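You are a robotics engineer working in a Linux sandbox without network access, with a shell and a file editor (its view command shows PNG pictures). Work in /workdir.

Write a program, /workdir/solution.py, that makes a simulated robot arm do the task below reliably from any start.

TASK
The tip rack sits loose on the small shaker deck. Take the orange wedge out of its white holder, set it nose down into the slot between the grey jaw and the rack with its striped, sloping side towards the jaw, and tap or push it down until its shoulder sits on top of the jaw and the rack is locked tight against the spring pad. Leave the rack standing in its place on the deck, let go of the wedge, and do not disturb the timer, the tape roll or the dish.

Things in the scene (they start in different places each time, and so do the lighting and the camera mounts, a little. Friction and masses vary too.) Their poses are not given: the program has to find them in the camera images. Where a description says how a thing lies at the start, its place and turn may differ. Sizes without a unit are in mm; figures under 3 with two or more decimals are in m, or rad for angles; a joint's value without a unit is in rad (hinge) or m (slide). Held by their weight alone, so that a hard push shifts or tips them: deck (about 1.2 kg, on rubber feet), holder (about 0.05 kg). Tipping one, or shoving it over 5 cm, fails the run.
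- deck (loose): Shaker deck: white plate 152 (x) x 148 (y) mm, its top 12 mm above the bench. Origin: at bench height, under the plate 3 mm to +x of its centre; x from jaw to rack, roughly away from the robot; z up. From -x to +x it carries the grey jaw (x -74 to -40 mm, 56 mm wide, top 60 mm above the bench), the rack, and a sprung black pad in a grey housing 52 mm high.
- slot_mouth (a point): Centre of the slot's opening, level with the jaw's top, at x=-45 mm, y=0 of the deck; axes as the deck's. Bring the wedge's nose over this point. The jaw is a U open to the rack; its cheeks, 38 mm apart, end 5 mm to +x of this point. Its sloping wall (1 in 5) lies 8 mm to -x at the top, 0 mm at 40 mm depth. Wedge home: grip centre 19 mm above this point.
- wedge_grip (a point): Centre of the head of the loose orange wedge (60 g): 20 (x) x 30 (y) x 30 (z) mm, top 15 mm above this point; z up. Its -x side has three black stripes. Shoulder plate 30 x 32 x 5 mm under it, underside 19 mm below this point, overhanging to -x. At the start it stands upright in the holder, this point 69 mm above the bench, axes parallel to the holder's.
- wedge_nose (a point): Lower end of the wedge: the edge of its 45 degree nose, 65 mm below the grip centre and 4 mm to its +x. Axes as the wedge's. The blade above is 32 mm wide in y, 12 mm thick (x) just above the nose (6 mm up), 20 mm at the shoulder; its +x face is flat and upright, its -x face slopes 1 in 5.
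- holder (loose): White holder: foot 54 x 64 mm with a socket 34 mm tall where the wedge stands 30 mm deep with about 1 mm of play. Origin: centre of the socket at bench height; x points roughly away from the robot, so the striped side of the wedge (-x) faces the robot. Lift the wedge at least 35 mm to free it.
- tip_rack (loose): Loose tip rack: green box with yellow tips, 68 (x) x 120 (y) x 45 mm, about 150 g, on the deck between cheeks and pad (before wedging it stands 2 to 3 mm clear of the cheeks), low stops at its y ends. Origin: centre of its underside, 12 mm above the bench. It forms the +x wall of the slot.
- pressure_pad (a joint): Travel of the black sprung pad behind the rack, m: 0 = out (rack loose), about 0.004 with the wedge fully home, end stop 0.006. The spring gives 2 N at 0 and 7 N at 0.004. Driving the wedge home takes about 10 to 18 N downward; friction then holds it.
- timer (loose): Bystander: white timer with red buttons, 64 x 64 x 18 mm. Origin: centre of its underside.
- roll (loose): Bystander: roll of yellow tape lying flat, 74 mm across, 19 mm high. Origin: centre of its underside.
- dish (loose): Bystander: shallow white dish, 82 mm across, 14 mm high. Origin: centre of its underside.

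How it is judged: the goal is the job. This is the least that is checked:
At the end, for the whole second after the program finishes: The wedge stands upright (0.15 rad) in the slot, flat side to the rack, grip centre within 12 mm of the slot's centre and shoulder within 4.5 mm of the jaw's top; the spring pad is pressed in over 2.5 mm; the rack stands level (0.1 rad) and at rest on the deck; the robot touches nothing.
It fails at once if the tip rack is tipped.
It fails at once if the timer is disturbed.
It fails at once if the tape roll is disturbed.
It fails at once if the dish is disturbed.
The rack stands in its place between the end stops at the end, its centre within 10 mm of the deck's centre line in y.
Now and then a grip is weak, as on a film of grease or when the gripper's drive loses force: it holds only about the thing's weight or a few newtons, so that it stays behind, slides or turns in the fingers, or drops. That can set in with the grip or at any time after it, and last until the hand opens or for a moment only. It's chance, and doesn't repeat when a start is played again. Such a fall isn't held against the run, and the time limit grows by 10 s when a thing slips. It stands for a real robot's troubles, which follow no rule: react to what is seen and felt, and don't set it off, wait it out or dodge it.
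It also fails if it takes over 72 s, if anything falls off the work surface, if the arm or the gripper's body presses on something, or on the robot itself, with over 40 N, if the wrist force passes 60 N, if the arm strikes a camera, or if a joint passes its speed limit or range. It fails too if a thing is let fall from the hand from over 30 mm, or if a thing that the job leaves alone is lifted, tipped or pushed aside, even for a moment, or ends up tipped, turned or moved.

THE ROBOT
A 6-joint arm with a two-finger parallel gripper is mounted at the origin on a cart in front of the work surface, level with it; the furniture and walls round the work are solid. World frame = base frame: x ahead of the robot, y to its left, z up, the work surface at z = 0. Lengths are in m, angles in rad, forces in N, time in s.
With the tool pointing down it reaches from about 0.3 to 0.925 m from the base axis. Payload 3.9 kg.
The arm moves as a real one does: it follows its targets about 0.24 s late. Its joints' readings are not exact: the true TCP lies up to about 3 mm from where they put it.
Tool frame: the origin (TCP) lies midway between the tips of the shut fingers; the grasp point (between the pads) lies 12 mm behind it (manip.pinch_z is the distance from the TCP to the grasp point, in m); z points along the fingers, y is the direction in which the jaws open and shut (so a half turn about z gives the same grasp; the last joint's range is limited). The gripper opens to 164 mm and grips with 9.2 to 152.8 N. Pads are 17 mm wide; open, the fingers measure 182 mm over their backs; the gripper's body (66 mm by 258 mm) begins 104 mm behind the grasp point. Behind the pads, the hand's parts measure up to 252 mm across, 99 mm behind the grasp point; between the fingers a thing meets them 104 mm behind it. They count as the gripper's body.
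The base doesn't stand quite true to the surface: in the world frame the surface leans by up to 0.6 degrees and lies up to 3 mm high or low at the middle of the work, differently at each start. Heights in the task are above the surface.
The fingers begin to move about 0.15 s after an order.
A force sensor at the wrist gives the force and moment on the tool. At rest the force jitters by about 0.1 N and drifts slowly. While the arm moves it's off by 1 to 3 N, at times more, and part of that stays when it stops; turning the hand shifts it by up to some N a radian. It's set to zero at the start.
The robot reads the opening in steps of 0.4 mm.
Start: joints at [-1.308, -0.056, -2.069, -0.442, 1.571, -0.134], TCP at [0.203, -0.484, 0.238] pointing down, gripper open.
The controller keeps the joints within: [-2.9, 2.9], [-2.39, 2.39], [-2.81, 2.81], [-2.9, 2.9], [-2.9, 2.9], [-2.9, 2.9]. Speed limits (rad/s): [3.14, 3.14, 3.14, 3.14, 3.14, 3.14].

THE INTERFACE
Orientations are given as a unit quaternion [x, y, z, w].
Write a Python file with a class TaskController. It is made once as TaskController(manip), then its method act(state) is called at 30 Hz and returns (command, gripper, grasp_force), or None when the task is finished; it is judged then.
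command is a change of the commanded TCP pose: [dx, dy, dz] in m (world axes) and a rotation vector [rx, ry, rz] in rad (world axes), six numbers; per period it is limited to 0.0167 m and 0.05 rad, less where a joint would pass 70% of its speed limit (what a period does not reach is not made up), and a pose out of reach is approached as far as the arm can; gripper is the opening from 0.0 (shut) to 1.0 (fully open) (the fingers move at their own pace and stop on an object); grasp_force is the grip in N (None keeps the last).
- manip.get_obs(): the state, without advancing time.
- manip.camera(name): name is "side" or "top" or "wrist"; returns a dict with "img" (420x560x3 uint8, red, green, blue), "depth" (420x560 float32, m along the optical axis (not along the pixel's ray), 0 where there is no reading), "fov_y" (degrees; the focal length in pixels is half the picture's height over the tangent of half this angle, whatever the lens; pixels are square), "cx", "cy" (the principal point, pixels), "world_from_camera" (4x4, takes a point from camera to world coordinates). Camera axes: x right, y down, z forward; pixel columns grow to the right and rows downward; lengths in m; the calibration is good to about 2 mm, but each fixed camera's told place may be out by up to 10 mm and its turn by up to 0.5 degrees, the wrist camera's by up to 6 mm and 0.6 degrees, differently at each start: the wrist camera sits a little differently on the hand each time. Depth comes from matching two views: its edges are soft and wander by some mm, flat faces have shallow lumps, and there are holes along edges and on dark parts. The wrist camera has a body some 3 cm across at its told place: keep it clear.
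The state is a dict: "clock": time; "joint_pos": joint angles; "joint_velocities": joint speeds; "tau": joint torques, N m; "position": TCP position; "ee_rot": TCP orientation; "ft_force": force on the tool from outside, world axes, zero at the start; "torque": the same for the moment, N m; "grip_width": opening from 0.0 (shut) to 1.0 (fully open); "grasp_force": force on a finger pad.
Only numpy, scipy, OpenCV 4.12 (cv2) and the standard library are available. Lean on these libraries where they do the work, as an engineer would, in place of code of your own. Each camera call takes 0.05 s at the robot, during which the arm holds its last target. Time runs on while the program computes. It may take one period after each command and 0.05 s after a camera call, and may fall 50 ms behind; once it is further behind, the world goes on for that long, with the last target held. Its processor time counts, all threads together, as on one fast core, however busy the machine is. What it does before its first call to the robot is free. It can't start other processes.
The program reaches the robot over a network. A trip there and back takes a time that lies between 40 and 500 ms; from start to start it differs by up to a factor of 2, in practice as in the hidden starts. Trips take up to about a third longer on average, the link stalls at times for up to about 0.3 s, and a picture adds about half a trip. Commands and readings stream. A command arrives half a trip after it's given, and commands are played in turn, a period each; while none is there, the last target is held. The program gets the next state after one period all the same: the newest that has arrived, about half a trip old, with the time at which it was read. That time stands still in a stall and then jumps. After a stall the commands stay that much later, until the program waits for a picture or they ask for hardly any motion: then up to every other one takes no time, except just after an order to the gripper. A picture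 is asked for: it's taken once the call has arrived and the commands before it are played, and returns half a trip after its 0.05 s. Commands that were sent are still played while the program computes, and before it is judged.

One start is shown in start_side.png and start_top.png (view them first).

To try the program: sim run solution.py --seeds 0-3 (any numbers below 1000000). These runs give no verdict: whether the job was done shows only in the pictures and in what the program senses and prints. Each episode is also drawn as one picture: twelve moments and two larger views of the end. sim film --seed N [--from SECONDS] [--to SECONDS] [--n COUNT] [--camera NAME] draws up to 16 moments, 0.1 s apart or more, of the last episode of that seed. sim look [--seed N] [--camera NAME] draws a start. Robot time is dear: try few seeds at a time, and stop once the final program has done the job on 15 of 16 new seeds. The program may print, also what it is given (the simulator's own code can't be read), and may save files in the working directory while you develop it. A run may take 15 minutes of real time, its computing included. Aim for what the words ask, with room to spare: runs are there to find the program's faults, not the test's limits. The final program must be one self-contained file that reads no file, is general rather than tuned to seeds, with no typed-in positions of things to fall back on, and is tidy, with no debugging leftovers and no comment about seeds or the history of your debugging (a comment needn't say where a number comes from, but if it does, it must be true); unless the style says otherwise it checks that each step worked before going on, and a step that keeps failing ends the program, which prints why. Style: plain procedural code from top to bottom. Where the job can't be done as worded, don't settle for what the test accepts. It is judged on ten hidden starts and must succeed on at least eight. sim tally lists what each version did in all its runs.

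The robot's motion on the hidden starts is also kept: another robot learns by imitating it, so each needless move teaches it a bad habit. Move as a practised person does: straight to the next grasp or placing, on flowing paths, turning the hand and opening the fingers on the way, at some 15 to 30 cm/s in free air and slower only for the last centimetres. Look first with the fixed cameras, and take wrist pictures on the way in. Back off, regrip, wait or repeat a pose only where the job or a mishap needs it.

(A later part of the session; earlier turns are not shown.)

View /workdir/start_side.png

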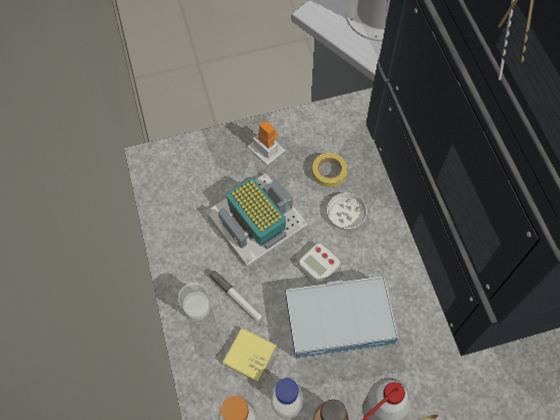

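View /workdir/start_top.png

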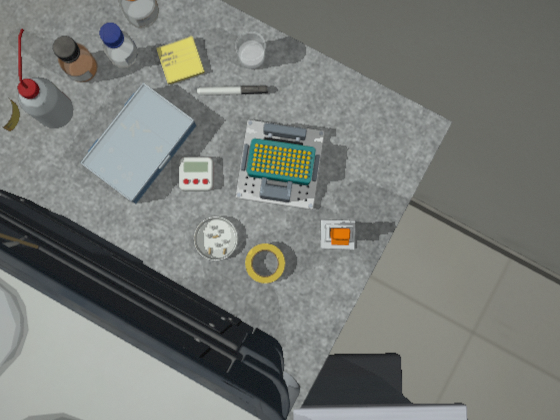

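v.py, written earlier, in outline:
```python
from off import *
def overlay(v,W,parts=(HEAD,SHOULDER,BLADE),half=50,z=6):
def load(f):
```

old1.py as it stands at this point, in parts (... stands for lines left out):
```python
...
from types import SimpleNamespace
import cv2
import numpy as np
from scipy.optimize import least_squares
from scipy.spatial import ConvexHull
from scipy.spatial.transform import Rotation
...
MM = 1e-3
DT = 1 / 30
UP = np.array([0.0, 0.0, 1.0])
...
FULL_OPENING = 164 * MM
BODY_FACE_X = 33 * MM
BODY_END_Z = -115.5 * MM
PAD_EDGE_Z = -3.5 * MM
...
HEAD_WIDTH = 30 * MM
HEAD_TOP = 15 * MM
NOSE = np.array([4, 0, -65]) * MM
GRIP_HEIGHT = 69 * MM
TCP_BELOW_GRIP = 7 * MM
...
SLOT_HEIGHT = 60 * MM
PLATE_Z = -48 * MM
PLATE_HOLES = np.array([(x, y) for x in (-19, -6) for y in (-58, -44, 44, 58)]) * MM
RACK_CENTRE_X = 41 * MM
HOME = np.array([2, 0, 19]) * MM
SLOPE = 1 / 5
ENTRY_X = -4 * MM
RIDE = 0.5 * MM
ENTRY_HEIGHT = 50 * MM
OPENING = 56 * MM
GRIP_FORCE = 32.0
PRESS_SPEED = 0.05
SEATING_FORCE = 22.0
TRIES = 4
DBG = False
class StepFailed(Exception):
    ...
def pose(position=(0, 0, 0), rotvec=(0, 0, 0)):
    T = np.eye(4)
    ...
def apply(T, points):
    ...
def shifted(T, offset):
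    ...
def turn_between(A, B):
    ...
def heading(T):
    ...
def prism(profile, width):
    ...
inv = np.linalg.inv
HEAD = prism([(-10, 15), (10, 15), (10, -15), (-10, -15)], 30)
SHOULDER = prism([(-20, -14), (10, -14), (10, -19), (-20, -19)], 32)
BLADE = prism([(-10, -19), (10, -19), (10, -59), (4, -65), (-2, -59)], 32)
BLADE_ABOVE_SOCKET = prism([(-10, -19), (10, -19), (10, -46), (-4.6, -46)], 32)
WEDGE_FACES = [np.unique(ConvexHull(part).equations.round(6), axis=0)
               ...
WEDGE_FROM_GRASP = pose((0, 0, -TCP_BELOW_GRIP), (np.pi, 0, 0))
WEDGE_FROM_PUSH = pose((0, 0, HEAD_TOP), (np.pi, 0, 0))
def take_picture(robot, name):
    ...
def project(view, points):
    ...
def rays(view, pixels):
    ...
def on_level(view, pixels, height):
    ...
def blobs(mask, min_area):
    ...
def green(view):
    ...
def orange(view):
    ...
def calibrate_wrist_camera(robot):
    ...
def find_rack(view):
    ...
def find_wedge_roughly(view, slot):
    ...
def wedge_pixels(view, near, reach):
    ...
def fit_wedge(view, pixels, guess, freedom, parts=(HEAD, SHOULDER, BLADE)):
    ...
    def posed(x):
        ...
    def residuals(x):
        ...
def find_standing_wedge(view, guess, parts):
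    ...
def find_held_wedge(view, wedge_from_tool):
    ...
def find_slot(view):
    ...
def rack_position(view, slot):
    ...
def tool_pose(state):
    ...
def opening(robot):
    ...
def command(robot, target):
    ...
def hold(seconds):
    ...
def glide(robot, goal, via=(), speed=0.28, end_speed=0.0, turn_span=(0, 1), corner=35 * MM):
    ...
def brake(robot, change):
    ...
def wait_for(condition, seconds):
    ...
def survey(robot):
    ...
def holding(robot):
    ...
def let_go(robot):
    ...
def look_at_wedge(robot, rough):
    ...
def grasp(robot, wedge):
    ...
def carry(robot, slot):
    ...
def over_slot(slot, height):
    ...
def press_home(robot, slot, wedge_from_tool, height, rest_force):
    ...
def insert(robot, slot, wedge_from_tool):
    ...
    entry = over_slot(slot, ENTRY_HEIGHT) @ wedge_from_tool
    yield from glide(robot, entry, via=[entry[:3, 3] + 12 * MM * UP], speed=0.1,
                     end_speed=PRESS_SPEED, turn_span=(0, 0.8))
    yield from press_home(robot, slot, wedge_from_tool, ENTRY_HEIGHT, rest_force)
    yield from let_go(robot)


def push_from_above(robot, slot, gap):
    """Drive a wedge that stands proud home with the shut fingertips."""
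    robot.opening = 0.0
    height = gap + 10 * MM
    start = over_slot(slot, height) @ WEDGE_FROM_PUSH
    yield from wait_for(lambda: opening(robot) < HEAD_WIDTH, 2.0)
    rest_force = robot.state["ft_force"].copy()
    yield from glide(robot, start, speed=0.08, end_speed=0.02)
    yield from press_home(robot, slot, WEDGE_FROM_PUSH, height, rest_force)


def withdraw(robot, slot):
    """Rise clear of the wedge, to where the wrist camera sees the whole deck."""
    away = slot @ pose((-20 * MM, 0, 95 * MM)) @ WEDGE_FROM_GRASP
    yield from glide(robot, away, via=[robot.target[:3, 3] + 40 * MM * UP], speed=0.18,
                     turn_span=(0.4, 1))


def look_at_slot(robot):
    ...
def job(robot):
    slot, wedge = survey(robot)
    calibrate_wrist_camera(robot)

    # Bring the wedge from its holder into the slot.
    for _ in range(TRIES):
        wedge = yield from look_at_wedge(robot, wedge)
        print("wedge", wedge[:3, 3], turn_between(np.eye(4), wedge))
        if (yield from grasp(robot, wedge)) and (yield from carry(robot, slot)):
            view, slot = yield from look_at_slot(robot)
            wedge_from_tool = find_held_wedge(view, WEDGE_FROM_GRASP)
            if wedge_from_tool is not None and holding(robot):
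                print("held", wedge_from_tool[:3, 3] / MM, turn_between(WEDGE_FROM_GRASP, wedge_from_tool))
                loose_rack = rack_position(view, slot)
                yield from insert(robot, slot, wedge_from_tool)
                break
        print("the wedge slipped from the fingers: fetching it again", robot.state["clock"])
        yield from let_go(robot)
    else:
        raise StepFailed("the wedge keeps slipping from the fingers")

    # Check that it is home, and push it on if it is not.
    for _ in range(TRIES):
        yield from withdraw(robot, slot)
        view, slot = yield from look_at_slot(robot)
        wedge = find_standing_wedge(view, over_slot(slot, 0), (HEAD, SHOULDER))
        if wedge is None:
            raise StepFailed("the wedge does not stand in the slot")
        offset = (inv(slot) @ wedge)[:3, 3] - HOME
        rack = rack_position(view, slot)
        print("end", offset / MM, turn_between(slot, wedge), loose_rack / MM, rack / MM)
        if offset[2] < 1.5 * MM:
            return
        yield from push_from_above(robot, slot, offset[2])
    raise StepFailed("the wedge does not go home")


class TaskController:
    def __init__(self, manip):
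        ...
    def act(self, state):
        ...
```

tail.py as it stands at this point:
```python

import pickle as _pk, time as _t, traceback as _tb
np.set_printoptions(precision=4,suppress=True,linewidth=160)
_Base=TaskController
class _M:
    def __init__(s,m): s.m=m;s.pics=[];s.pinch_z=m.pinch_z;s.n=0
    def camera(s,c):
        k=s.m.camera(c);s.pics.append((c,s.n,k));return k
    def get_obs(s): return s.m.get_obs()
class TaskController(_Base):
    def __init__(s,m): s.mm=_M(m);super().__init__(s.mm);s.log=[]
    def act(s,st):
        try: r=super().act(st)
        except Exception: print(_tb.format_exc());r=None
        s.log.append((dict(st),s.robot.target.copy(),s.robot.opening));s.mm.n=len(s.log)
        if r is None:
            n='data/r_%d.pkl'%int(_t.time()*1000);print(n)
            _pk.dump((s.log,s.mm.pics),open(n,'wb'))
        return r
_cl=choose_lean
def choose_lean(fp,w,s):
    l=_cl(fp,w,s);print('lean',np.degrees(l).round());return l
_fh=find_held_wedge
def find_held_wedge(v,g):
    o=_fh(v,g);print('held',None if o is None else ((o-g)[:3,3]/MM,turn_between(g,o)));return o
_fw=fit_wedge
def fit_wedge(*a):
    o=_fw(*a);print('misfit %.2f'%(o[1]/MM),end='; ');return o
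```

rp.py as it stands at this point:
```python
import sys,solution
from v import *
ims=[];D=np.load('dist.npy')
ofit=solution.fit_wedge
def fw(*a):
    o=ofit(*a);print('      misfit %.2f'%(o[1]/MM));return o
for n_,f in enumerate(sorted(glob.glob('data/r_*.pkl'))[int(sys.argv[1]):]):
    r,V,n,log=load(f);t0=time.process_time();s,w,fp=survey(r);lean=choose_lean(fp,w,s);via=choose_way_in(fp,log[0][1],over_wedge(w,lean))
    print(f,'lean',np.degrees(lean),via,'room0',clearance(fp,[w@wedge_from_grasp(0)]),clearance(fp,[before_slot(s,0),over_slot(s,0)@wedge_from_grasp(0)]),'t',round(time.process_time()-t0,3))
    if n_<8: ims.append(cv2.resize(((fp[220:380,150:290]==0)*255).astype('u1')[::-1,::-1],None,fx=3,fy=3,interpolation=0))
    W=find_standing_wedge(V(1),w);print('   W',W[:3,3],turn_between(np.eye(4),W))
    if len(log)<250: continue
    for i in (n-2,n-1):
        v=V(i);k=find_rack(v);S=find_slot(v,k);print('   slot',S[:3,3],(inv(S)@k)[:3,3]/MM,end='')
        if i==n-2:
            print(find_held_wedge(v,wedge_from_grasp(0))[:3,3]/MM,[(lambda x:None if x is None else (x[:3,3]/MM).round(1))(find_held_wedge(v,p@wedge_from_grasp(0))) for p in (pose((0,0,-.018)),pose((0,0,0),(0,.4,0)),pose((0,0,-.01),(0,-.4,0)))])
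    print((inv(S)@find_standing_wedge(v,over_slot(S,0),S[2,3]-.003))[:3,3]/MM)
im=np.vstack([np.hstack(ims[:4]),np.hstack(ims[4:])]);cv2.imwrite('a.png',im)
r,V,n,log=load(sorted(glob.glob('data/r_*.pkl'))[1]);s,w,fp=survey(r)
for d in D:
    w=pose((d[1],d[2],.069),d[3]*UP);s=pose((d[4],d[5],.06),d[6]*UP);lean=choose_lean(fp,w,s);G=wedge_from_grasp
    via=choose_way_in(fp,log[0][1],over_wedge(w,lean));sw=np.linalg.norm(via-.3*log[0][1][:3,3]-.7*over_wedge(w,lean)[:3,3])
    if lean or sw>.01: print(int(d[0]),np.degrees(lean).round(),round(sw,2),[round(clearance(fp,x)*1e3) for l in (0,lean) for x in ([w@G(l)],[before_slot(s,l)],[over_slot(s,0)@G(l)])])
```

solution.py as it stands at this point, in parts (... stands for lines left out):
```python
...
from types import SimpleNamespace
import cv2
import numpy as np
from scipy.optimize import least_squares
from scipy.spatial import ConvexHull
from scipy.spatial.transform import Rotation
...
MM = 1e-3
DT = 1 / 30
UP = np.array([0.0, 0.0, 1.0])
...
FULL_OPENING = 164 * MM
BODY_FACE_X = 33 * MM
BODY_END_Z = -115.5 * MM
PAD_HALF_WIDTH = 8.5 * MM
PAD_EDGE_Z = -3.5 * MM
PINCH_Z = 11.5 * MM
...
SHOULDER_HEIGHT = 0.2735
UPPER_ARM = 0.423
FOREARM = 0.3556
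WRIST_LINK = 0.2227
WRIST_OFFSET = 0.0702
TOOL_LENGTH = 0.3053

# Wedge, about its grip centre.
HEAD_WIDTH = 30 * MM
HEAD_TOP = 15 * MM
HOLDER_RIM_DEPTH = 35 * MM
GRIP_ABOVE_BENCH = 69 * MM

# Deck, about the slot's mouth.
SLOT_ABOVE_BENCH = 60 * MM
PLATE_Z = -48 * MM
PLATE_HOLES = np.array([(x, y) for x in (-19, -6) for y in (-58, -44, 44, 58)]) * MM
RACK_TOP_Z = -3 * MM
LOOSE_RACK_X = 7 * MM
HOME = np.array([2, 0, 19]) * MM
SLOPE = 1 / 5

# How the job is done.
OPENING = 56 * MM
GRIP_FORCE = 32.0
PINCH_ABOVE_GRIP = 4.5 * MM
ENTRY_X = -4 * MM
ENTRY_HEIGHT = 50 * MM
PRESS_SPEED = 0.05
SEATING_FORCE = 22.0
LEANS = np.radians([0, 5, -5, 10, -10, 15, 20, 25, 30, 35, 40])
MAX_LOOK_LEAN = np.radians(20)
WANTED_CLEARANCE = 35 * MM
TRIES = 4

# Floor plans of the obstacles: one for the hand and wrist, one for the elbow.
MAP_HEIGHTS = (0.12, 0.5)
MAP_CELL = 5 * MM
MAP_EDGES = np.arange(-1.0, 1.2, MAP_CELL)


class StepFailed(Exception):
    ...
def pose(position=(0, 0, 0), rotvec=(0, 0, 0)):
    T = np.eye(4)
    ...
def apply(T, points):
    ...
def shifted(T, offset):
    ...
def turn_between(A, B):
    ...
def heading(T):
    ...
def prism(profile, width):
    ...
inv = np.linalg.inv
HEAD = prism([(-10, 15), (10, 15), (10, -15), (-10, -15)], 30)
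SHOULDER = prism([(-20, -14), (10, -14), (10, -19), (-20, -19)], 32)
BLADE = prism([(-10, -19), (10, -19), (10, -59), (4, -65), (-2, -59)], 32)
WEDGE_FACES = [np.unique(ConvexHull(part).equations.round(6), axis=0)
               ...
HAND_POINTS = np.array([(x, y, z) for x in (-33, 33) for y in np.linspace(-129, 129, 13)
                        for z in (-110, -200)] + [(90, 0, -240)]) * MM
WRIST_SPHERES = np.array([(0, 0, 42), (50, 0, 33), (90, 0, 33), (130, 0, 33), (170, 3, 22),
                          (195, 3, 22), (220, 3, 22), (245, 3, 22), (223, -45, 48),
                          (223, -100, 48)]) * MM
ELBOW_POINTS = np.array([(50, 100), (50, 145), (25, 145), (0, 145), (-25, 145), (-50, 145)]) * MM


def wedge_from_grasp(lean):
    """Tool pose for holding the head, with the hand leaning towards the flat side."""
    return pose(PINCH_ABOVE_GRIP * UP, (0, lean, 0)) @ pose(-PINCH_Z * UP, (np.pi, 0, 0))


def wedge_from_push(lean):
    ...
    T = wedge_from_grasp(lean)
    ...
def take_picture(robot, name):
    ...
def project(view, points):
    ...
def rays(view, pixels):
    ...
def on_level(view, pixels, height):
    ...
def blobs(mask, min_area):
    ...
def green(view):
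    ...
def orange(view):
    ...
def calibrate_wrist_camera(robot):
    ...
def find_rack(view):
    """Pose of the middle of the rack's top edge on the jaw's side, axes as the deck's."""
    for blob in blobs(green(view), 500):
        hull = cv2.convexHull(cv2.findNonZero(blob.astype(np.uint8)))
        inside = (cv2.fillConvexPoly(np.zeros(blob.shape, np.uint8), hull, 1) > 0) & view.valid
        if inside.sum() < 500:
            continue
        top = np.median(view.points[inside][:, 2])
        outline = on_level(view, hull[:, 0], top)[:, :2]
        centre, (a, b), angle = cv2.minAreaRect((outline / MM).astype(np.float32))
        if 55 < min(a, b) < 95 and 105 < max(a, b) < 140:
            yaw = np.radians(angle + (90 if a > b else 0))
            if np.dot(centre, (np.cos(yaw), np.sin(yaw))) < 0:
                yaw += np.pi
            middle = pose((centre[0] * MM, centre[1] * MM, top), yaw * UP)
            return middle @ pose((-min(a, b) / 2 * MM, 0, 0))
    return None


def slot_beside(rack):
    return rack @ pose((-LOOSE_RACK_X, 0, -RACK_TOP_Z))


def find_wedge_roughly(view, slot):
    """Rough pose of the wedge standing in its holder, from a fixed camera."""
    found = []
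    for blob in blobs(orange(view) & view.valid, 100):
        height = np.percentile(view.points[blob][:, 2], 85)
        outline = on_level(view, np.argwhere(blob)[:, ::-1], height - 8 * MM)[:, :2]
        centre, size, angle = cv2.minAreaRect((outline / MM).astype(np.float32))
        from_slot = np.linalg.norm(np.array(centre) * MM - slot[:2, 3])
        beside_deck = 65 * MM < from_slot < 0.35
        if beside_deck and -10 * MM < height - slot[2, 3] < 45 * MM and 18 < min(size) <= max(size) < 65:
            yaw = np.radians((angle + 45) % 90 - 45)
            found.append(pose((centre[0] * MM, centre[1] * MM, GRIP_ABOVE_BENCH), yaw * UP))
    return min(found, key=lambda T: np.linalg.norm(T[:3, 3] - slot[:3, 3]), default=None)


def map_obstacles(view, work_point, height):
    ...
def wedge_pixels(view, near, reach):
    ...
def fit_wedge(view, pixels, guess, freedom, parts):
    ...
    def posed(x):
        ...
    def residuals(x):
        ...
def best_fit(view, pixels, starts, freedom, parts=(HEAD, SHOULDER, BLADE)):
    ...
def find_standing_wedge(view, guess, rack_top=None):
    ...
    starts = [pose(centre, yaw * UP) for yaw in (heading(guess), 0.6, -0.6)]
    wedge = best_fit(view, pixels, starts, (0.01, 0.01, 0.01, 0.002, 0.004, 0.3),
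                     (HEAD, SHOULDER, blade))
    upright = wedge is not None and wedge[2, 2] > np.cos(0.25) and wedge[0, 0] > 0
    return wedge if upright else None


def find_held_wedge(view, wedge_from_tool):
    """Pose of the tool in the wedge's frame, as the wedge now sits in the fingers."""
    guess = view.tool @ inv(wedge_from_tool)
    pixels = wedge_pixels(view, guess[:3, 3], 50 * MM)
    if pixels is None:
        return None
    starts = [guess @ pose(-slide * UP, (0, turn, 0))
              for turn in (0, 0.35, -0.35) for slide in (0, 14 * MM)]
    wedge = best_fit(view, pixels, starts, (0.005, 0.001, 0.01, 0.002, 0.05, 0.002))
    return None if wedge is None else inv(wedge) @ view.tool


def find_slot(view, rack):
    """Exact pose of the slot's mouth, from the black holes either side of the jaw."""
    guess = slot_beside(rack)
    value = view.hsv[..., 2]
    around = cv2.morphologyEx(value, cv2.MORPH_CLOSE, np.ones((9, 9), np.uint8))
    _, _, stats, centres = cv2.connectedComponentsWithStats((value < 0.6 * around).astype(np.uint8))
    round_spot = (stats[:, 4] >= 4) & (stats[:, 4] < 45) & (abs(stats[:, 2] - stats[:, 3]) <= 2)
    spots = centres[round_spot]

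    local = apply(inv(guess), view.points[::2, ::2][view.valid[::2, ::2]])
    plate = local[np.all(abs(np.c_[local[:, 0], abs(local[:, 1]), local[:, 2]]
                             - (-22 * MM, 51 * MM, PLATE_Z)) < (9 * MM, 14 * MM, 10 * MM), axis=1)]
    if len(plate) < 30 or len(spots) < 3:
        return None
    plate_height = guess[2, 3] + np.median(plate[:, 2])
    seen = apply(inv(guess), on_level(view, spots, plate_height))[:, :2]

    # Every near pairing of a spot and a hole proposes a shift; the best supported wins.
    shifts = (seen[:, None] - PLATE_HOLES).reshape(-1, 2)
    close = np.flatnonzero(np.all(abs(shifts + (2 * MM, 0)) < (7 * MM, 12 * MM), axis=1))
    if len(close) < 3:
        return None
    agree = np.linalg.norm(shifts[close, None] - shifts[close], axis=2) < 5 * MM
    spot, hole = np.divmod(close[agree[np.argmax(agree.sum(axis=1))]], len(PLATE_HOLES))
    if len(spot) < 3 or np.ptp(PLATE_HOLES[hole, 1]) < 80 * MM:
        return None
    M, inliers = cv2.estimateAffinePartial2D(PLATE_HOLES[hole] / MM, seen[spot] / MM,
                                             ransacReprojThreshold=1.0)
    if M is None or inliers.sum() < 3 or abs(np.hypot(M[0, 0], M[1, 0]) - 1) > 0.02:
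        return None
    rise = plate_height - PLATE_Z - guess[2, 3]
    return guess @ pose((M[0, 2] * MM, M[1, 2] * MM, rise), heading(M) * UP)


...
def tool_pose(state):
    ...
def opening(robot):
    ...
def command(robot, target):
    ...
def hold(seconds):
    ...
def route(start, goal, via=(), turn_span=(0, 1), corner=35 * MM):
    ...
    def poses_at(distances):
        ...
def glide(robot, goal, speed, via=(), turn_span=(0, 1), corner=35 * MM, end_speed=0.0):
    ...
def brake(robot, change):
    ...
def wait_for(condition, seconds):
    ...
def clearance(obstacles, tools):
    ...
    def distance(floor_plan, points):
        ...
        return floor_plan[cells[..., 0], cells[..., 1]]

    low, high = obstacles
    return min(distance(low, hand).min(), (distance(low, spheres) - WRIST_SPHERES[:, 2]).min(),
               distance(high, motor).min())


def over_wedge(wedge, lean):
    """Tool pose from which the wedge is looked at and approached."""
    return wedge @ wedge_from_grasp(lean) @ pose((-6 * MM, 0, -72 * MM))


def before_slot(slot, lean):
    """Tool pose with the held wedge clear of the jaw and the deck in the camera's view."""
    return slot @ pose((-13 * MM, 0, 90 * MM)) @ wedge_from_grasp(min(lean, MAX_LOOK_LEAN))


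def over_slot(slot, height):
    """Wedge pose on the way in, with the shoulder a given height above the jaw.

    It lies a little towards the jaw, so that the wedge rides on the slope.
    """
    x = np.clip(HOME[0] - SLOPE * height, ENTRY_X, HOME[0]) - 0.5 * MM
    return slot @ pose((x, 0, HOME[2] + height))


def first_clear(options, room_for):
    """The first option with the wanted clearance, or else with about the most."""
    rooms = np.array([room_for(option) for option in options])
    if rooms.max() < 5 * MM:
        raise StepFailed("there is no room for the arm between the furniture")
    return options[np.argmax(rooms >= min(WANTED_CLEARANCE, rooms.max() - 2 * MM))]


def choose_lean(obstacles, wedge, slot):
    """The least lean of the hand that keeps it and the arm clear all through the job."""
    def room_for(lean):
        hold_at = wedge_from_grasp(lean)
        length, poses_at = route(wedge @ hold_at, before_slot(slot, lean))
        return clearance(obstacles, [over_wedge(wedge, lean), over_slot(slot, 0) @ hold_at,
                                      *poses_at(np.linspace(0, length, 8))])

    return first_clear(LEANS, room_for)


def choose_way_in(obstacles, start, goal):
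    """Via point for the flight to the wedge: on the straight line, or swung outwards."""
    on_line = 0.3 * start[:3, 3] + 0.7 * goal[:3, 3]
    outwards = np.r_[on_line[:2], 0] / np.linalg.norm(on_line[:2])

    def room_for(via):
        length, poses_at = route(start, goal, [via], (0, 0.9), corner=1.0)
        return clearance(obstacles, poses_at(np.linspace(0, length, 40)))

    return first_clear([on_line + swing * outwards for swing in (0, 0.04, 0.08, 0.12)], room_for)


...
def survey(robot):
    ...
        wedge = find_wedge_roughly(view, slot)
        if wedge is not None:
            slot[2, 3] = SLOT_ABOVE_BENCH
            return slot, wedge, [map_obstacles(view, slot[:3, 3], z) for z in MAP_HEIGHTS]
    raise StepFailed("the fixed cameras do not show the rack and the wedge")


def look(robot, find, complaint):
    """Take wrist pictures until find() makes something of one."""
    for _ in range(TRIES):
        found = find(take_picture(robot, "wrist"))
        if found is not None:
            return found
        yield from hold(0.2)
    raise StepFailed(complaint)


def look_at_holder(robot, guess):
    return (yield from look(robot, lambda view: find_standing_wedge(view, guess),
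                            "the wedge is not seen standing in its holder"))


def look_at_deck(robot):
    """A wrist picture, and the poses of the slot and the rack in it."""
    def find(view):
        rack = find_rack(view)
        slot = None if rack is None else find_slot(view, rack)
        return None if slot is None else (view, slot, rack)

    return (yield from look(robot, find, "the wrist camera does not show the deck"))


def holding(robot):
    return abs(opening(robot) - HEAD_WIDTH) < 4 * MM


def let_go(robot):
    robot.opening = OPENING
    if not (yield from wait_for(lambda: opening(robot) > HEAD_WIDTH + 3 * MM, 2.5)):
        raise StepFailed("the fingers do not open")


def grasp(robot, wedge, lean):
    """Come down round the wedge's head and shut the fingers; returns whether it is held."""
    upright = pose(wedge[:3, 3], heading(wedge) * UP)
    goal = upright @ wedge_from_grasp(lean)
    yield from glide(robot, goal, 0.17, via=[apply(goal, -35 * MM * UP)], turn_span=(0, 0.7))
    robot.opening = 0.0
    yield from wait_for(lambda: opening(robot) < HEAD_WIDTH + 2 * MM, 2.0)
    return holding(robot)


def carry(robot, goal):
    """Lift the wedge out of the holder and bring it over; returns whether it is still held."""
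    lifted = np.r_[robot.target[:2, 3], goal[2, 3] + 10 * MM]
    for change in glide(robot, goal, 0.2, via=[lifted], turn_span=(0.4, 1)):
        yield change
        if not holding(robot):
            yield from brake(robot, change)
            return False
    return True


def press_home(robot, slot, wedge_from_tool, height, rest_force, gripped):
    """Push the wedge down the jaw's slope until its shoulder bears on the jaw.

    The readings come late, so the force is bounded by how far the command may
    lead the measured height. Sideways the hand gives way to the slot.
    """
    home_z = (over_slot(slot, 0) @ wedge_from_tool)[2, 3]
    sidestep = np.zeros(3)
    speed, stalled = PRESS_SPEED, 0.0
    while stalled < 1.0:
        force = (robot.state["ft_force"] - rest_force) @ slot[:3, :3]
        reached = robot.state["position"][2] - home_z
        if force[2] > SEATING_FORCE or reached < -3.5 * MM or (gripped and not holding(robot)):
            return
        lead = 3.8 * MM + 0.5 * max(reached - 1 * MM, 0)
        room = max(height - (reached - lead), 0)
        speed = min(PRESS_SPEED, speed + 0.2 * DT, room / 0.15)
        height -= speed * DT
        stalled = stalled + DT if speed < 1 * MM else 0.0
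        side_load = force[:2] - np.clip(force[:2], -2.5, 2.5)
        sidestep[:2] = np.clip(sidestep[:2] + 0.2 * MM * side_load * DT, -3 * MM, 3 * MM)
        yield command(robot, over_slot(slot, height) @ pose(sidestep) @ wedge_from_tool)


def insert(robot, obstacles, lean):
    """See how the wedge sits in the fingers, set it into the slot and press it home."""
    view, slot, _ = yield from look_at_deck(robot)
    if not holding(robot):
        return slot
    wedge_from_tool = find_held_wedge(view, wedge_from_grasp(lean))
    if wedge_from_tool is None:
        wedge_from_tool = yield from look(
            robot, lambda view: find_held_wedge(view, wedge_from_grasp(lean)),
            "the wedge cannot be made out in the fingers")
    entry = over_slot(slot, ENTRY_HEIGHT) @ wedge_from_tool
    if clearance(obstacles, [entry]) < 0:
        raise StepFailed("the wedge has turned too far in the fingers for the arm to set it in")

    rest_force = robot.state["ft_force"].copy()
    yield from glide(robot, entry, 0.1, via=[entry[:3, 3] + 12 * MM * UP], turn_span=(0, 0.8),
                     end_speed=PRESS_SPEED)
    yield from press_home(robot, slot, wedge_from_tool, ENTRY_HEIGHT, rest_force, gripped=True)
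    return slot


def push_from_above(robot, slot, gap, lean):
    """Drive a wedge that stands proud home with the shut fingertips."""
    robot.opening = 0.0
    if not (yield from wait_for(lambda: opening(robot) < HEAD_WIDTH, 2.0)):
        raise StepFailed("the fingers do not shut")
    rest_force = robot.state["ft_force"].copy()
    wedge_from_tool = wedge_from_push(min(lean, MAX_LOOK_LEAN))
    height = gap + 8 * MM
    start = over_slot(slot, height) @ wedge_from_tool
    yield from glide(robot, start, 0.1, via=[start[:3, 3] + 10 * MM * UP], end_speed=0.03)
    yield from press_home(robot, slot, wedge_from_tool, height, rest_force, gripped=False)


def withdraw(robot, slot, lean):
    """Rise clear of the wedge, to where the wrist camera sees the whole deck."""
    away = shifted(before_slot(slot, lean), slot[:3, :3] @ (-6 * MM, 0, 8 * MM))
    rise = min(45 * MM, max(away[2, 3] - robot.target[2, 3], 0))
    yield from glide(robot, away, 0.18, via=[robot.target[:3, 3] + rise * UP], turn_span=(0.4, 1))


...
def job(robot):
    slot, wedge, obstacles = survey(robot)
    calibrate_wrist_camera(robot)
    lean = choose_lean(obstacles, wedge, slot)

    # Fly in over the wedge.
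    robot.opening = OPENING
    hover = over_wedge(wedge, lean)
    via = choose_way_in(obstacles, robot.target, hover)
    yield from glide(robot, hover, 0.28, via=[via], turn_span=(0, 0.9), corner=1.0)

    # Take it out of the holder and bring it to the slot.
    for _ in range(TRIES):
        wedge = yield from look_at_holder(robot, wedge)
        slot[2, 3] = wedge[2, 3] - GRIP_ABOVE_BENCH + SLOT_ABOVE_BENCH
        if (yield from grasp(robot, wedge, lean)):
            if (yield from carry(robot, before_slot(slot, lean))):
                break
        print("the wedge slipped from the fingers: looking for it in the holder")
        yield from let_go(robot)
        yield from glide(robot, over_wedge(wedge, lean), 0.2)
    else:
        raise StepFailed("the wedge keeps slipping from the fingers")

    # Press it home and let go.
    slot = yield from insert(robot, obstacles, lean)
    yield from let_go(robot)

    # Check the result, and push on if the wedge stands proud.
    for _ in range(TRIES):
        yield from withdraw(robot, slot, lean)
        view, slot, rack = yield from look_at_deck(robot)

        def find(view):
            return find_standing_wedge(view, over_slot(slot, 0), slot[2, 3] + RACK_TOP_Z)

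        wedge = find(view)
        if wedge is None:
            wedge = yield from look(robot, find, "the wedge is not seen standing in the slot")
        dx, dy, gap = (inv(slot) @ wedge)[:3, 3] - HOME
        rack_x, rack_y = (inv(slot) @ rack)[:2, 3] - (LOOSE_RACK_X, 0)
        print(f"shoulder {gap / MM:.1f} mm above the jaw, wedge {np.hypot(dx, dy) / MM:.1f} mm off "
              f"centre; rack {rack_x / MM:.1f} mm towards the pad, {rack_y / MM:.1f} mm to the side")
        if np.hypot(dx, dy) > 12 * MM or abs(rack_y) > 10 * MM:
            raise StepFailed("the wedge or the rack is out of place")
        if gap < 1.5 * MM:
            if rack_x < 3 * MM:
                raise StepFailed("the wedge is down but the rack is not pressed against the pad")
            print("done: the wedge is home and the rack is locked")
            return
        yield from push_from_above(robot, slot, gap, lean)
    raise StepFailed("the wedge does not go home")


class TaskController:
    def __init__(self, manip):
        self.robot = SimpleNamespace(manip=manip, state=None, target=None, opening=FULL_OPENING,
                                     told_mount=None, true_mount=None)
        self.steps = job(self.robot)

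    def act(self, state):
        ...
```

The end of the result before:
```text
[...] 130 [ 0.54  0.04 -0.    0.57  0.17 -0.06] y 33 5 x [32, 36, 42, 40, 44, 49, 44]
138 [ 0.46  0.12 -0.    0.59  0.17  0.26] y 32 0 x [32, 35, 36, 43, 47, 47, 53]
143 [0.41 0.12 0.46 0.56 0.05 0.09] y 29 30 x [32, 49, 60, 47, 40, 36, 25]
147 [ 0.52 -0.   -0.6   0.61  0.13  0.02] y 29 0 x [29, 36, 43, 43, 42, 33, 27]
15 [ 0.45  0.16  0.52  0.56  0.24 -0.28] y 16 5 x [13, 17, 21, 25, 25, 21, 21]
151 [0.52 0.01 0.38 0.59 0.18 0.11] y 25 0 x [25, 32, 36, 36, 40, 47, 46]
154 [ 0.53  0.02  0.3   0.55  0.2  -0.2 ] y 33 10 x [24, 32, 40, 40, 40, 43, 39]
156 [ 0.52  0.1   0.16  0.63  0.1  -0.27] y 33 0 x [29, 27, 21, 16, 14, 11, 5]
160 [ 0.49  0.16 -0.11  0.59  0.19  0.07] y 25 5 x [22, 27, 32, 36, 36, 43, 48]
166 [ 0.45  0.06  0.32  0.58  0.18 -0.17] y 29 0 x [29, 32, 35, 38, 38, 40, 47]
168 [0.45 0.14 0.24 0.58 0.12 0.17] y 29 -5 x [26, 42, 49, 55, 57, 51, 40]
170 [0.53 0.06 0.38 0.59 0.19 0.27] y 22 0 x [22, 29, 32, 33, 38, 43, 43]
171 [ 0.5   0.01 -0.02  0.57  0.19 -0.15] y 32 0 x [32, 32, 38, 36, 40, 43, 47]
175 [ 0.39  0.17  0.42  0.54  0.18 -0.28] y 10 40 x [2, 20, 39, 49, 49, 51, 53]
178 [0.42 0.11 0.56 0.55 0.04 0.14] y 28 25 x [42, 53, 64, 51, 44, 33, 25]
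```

```bash
cd /workdir; cp solution.py old2.py; python3 - <<'E'
s=open('solution.py').read()
def rep(a,b):
    global s
    assert s.count(a)==1,a
    s=s.replace(a,b)
def between(a,b,new):
    global s
    i=s.index(a);j=s.index(b,i);s=s[:i]+new+s[j:]
rep("HEAD_WIDTH = 30 * MM\nHEAD_TOP = 15 * MM\n","HEAD_SIZE = np.array([20, 30, 30]) * MM\nHEAD_TOP = 15 * MM\n")
rep("RACK_TOP_Z = -3 * MM\nLOOSE_RACK_X = 7 * MM\n","RACK_SIZE = np.array([68, 120]) * MM\nLOOSE_RACK_TOP = np.array([41, 0, -3]) * MM\n")
between("LEANS =","TRIES =","WANTED_CLEARANCE = 35 * MM\nFAIR_CLEARANCE = 22 * MM\n")
between("def wedge_from_grasp","\n\n# ----",'''def make_grip(turn, lean):
    """A way to hold the head: the hand turned about the upright, then leant (degrees).

    It gives the tool's pose in the wedge's frame, the level direction in which
    the camera's side of the hand faces, and the width between the pads.
    """
    turned = pose(PINCH_ABOVE_GRIP * UP, np.radians(turn) * UP)
    tool = turned @ pose(rotvec=(0, np.radians(lean), 0)) @ pose(-PINCH_Z * UP, (np.pi, 0, 0))
    return SimpleNamespace(tool=tool, front=turned[:3, 0], width=abs(tool[:3, 1]) @ HEAD_SIZE)


# In order of preference. The crosswise grips lean the arm to the right.
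PLAIN_GRIPS = [make_grip(0, lean) for lean in (0, 5, -5, 10, -10, 15, 20)]
CROSSWISE_GRIPS = [make_grip(-90, lean) for lean in (15, 20, 25, 30)]
''')
rep("Pose of the middle of the rack's top edge on the jaw's side, axes as the deck's.","Pose of the middle of the green rack's top, axes as the deck's.")
rep("max(a, b) < 140","max(a, b) < 145")
rep('''            return middle @ pose((-min(a, b) / 2 * MM, 0, 0))
''','''            # The side faces turned to the camera widen the outline on that side.
            excess = np.maximum(np.sort([a, b]) * MM - RACK_SIZE, 0)
            eye = apply(inv(middle), view.camera[:3, 3])
            return middle @ pose((*(-np.sign(eye[:2]) * excess / 2), 0))
''')
between("def slot_beside","def find_wedge_roughly","")
s=s.replace("slot_beside(rack)","rack @ pose(-LOOSE_RACK_TOP)")
between("def find_held_wedge","def find_slot",'''def find_held_wedge(view, grip):
    """Pose of the tool in the wedge's frame, as the wedge now sits in the fingers."""
    guess = view.tool @ inv(grip.tool)
    pixels = wedge_pixels(view, guess[:3, 3], 50 * MM)
    if pixels is None:
        return None
    # Between the pads it can only slide along them and turn about the closing axis.
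    closing = abs(grip.tool[:3, 1]) > 0.5
    freedom = np.r_[np.where(closing, 0.001, 0.008), np.where(closing, 0.05, 0.002)]
    starts = [guess @ pose(-slide * UP, turn * closing)
              for turn in (0, 0.35, -0.35) for slide in (0, 14 * MM)]
    wedge = best_fit(view, pixels, starts, freedom)
    return None if wedge is None else inv(wedge) @ view.tool


''')
between("    if len(spot) < 3 or np.ptp","\n\n# ----",'''    if len(spot) < 3:
        return None
    holes, seen = PLATE_HOLES[hole], seen[spot]

    # Holes on both sides of the jaw refine the heading that the rack gave.
    found = np.eye(4)
    if np.ptp(holes[:, 1]) > 80 * MM:
        M, _ = cv2.estimateAffinePartial2D(holes / MM, seen / MM, ransacReprojThreshold=1.0)
        if M is not None:
            found = pose(rotvec=heading(M) * UP)
    shifts = seen - holes @ found[:2, :2].T
    found[:2, 3] = np.median(shifts, axis=0)
    found[2, 3] = plate_height - PLATE_Z - guess[2, 3]
    matched = np.linalg.norm(shifts - found[:2, 3], axis=1) < 1.2 * MM
    return guess @ found if matched.sum() >= 3 else None
''')
between("def over_wedge","def over_slot",'''def over_wedge(wedge, grip):
    """Tool pose from which the wedge is looked at and approached."""
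    return wedge @ grip.tool @ pose((-6 * MM, 0, -72 * MM))


def before_slot(slot, grip):
    """Tool pose with the held wedge clear of the jaw and the deck in the camera's view."""
    return slot @ pose(90 * MM * UP - 13 * MM * grip.front) @ grip.tool


''')
between("def choose_lean","def choose_way_in",'''def choose_grip(obstacles, wedge, slot):
    """The plainest grip that keeps the hand and the arm clear all through the job."""
    def room_for(grip):
        length, poses_at = route(shifted(wedge @ grip.tool, 90 * MM * UP), before_slot(slot, grip))
        return clearance(obstacles, [over_wedge(wedge, grip), wedge @ grip.tool,
                                     *poses_at(np.linspace(0, length, 8)),
                                     over_slot(slot, 0) @ grip.tool])

    if max(map(room_for, PLAIN_GRIPS)) >= FAIR_CLEARANCE:
        return first_clear(PLAIN_GRIPS, room_for)
    return first_clear(PLAIN_GRIPS + CROSSWISE_GRIPS, room_for)


''')
rep("rooms.max() < 5 * MM","rooms.max() <= 0")
between("def holding","def press_home",'''def holding(robot):
    return abs(opening(robot) - robot.grip.width) < 4 * MM


def let_go(robot):
    robot.opening = OPENING
    if not (yield from wait_for(lambda: opening(robot) > robot.grip.width + 3 * MM, 2.5)):
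        raise StepFailed("the fingers do not open")


def grasp(robot, wedge):
    """Come down round the wedge's head and shut the fingers; returns whether it is held."""
    goal = pose(wedge[:3, 3], heading(wedge) * UP) @ robot.grip.tool
    yield from glide(robot, goal, 0.17, via=[apply(goal, -35 * MM * UP)], turn_span=(0, 0.7))
    robot.opening = 0.0
    yield from wait_for(lambda: opening(robot) < robot.grip.width + 2 * MM, 2.0)
    return holding(robot)


def carry(robot, slot):
    """Lift the wedge out of the holder and bring it over; returns whether it is still held."""
    goal = before_slot(slot, robot.grip)
    lifted = np.r_[robot.target[:2, 3], goal[2, 3] + 10 * MM]
    for change in glide(robot, goal, 0.2, via=[lifted], turn_span=(0.4, 1)):
        yield change
        if not holding(robot):
            yield from brake(robot, change)
            return False
    return True


''')
rep('''def look(robot, find, complaint):
    """Take wrist pictures until find() makes something of one."""
    for _ in range(TRIES):
        found = find(take_picture(robot, "wrist"))
        if found is not None:
            return found
        yield from hold(0.2)
    raise StepFailed(complaint)


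def look_at_holder(robot, guess):
    return (yield from look(robot, lambda view: find_standing_wedge(view, guess),
                            "the wedge is not seen standing in its holder"))
''','''def look(robot, find, complaint, view=None):
    """Try find() on a wrist picture, and on fresh ones for as long as it finds nothing."""
    for _ in range(TRIES):
        found = find(view or take_picture(robot, "wrist"))
        if found is not None:
            return found
        view = None
        yield from hold(0.2)
    raise StepFailed(complaint)
''')
rep("def insert(robot, obstacles, lean)","def insert(robot, obstacles)")
between("    wedge_from_tool = find_held_wedge(view, wedge_from","    entry =",'''    wedge_from_tool = yield from look(robot, lambda view: find_held_wedge(view, robot.grip),
                                      "the wedge cannot be made out in the fingers", view)
''')
rep("[entry]) < 0","[entry]) <= 0")
rep("def push_from_above(robot, slot, gap, lean)","def push_from_above(robot, slot, gap)")
rep("opening(robot) < HEAD_WIDTH, 2.0","opening(robot) < 15 * MM, 2.0")
rep("    wedge_from_tool = wedge_from_push(min(lean, MAX_LOOK_LEAN))\n","    wedge_from_tool = robot.grip.tool.copy()\n    wedge_from_tool[2, 3] = HEAD_TOP + PAD_HALF_WIDTH * abs(wedge_from_tool[2, 0])\n")
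rep("def withdraw(robot, slot, lean)","def withdraw(robot, slot)")
rep("shifted(before_slot(slot, lean), slot[:3, :3] @ (-6 * MM, 0, 8 * MM))","before_slot(slot @ pose(8 * MM * UP - 6 * MM * robot.grip.front), robot.grip)")
rep("    lean = choose_lean(obstacles, wedge, slot)","    robot.grip = choose_grip(obstacles, wedge, slot)")
s=s.replace("over_wedge(wedge, lean)","over_wedge(wedge, robot.grip)")
rep("        wedge = yield from look_at_holder(robot, wedge)\n",'''        wedge = yield from look(robot, lambda view: find_standing_wedge(view, wedge),
                                "the wedge is not seen standing in its holder")
''')
rep('''        if (yield from grasp(robot, wedge, lean)):
            if (yield from carry(robot, before_slot(slot, lean))):
                break
''','''        if (yield from grasp(robot, wedge)) and (yield from carry(robot, slot)):
            break
''')
rep("insert(robot, obstacles, lean)","insert(robot, obstacles)")
rep("withdraw(robot, slot, lean)","withdraw(robot, slot)")
rep("slot, gap, lean)","slot, gap)")
between('''
        def find(view):
            return find_standing_wedge(view, over_slot''',"        dx, dy, gap",'''        wedge = yield from look(
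            robot, lambda view: find_standing_wedge(view, over_slot(slot, 0), rack[2, 3]),
            "the wedge is not seen standing in the slot", view)
''')
rep("- (LOOSE_RACK_X, 0)","- LOOSE_RACK_TOP[:2]")
rep("told_mount=None, true_mount=None)","grip=None, told_mount=None, true_mount=None)")
open('solution.py','w').write(s)
t=open('tail.py').read();t=t[:t.index("_cl=choose_lean")]+'''_cl=choose_grip
def choose_grip(fp,w,s):
    g=_cl(fp,w,s);print('grip',g.front.round(),np.degrees(np.arcsin(-g.tool[2,0])).round(),'room',[round(clearance(fp,[T@g.tool])*1e3) for T in (w,over_slot(s,.07),over_slot(s,0))]);return g
_fh=find_held_wedge
def find_held_wedge(v,g):
    o=_fh(v,g);print('held',None if o is None else ((o-g.tool)[:3,3]/MM,turn_between(g.tool,o)));return o
_fw=fit_wedge
def fit_wedge(*a):
    o=_fw(*a);print('misfit %.2f'%(o[1]/MM),end='; ');return o
'''
open('tail.py','w').write(t)
E
grep -n "lean" solution.py; cat > rp.py <<'E'
import sys
from v import *
for f in sorted(glob.glob('data/r_*.pkl'))[int(sys.argv[1]):]:
    r,V,n,log=load(f);s,w,fp=survey(r);g=choose_grip(fp,w,s);print(f[-10:],g.width,np.degrees(np.arcsin(-g.tool[2,0])).round(),end=' ')
    if len(log)>250:
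      for i in (n-2,n-1):
        v=V(i);k=find_rack(v);S=find_slot(v,k);print(S[:3,3],((inv(S)@k)[:3,3]/MM).round(1),end='')
    print()
E
python3 rp.py 0; cat solution.py tail.py > dev.py; sim run dev.py --seeds 11,15,175 | grep -v drawn
```

```text
122:def make_grip(turn, lean):
123:    """A way to hold the head: the hand turned about the upright, then leant (degrees).
129:    tool = turned @ pose(rotvec=(0, np.radians(lean), 0)) @ pose(-PINCH_Z * UP, (np.pi, 0, 0))
133:# In order of preference. The crosswise grips lean the arm to the right.
134:PLAIN_GRIPS = [make_grip(0, lean) for lean in (0, 5, -5, 10, -10, 15, 20)]
135:CROSSWISE_GRIPS = [make_grip(-90, lean) for lean in (15, 20, 25, 30)]
903427.pkl 0.030000000000000002 -0.0 [0.6066 0.0464 0.0598] [41.6  0.2 -2.8][0.6063 0.0461 0.0594] [46.2  0.1 -2.7]
906632.pkl 0.030000000000000002 -0.0 [0.6083 0.0387 0.0606] [42.5  1.3 -2.1][0.6081 0.0386 0.0605] [46.7  1.4 -2.4]
028405.pkl 0.030000000000000002 -0.0 [0.602  0.0697 0.058 ] [41.  -0.2 -1.8][0.6019 0.0696 0.0577] [45.9 -0.4 -1.6]
031108.pkl 0.020000000000000007 30.0 [0.5861 0.2183 0.0576] [41.8 -0.5 -2.4][0.586  0.2182 0.0575] [46.8 -0.3 -2.3]
035718.pkl 0.030000000000000002 10.0 [0.5439 0.2077 0.0624] [41.5 -0.3 -2.4][0.5438 0.2077 0.0623] [46.6  0.  -2.3]
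041148.pkl 0.030000000000000002 -0.0 [0.6009 0.0811 0.0566] [41.   1.1 -2.1][0.6006 0.0812 0.0564] [45.7  0.8 -2. ]
063039.pkl 0.030000000000000002 -0.0 [0.5441 0.0739 0.0594] [41.5  1.6 -1.8][0.5439 0.074  0.0592] [46.2  1.1 -1.9]
067207.pkl 0.030000000000000002 -5.0 [0.5791 0.0071 0.0631] [41.5  0.9 -2.7][0.579  0.0069 0.063 ] [46.6  0.7 -2.8]
070278.pkl 0.030000000000000002 -0.0 
079847.pkl 0.030000000000000002 -0.0 [0.5669 0.1699 0.0578] [42.8  0.4 -2.2][0.5662 0.1697 0.0576] [46.7  0.4 -2.1]
289104.pkl 0.030000000000000002 -0.0 [0.6038 0.0752 0.0572] [42.   2.2 -2.5][0.6031 0.0751 0.0571] [46.9  2.3 -2.4]
289437.pkl 0.030000000000000002 5.0 [0.5962 0.1156 0.06  ] [41.7 -1.1 -2.6][0.596  0.1156 0.0594] [46.3 -1.3 -2.1]
301918.pkl 0.030000000000000002 -0.0 [0.5958 0.0245 0.0575] [41.6  2.2 -2.1][0.5955 0.0246 0.0576] [46.7  2.3 -2.4]
308646.pkl 0.030000000000000002 10.0 [0.5203 0.2256 0.058 ] [41.5 -1.  -1.5][0.5202 0.2256 0.058 ] [46.  -0.7 -1.5]
329207.pkl 0.030000000000000002 -0.0 [0.543  0.1459 0.0623] [41.5  0.5 -1.9][0.5431 0.1458 0.0623] [45.8  0.6 -2. ]
338660.pkl 0.030000000000000002 10.0 [0.628  0.0975 0.0622] [42.  -1.1 -2.1][0.6277 0.0975 0.0619] [46.7 -1.  -2. ]
120362.pkl 0.030000000000000002 15.0 [0.4973 0.2095 0.0606] [42.3  1.5 -2. ][0.4977 0.2094 0.0608] [45.9  1.8 -2.2]
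144889.pkl 0.020000000000000007 15.0 [0.5591 0.0444 0.0567] [42.1  1.4 -1.9][0.5575 0.0449 0.057 ] [46.3  1.  -2.5]
153918.pkl 0.030000000000000002 10.0 [0.6146 0.0895 0.0609] [41.5  1.  -2.1][0.613  0.0896 0.0608] [45.9  0.6 -2.1]
seed 11: ran (13.47 s, 0.42 s of it while the program computed)
  peaks (forces smoothed over 0.04 s; joint_speed as a share of its limit): {'wrist_N': 28.85, 'joint_speed': 0.33}
  printed:
    grip [ 0. -1.  0.] 25.0 room [37, 75, 38]
    misfit 0.98; misfit 0.98; misfit 0.98; misfit 0.67; held (array([-1.8759, -1.0649,  0.8862]), array([ 0.0095,  0.0007, -0.0007]))
    misfit 1.64; misfit 2.60; misfit 1.64; misfit 1.69; misfit 2.37; misfit 1.71; misfit 1.60; misfit 2.32; misfit 1.60; misfit 1.71; misfit 2.30; misfit 1.78; stopped: the wedge is not seen standing in the slot
    data/r_1799218495207.pkl
seed 15: stopped at 9.72 s: the arm or the gripper's body pressed on something with over 40 N (arm upper on lc2_detector_c2) (9.72 s, 0.38 s of it while the program computed)
  peaks (forces smoothed over 0.04 s; joint_speed as a share of its limit): {'wrist_N': 7.34, 'joint_speed': 0.29}
  printed:
    grip [1. 0. 0.] 20.0 room [24, 95, 102]
    misfit 0.84; misfit 0.49; held (array([1.2434, 0.2589, 0.7932]), array([0.001 , 0.0528, 0.0003]))
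seed 175: ran (13.42 s, 0.28 s of it while the program computed)
  peaks (forces smoothed over 0.04 s; joint_speed as a share of its limit): {'wrist_N': 30.87, 'joint_speed': 0.35}
  printed:
    grip [ 0. -1.  0.] 15.0 room [54, 58, 51]
    misfit 1.73; misfit 1.74; misfit 2.49; misfit 0.82; misfit 0.82; held (array([-2.0713, -1.5239,  0.8749]), array([ 0.0119, -0.0002, -0.0005]))
    misfit 1.29; misfit 2.19; misfit 1.31; shoulder -0.8 mm above the jaw, wedge 0.9 mm off centre; rack 5.3 mm towards the pad, -2.2 mm to the side
    done: the wedge is home and the rack is locked
    data/r_1799218493628.pkl
3 run
```

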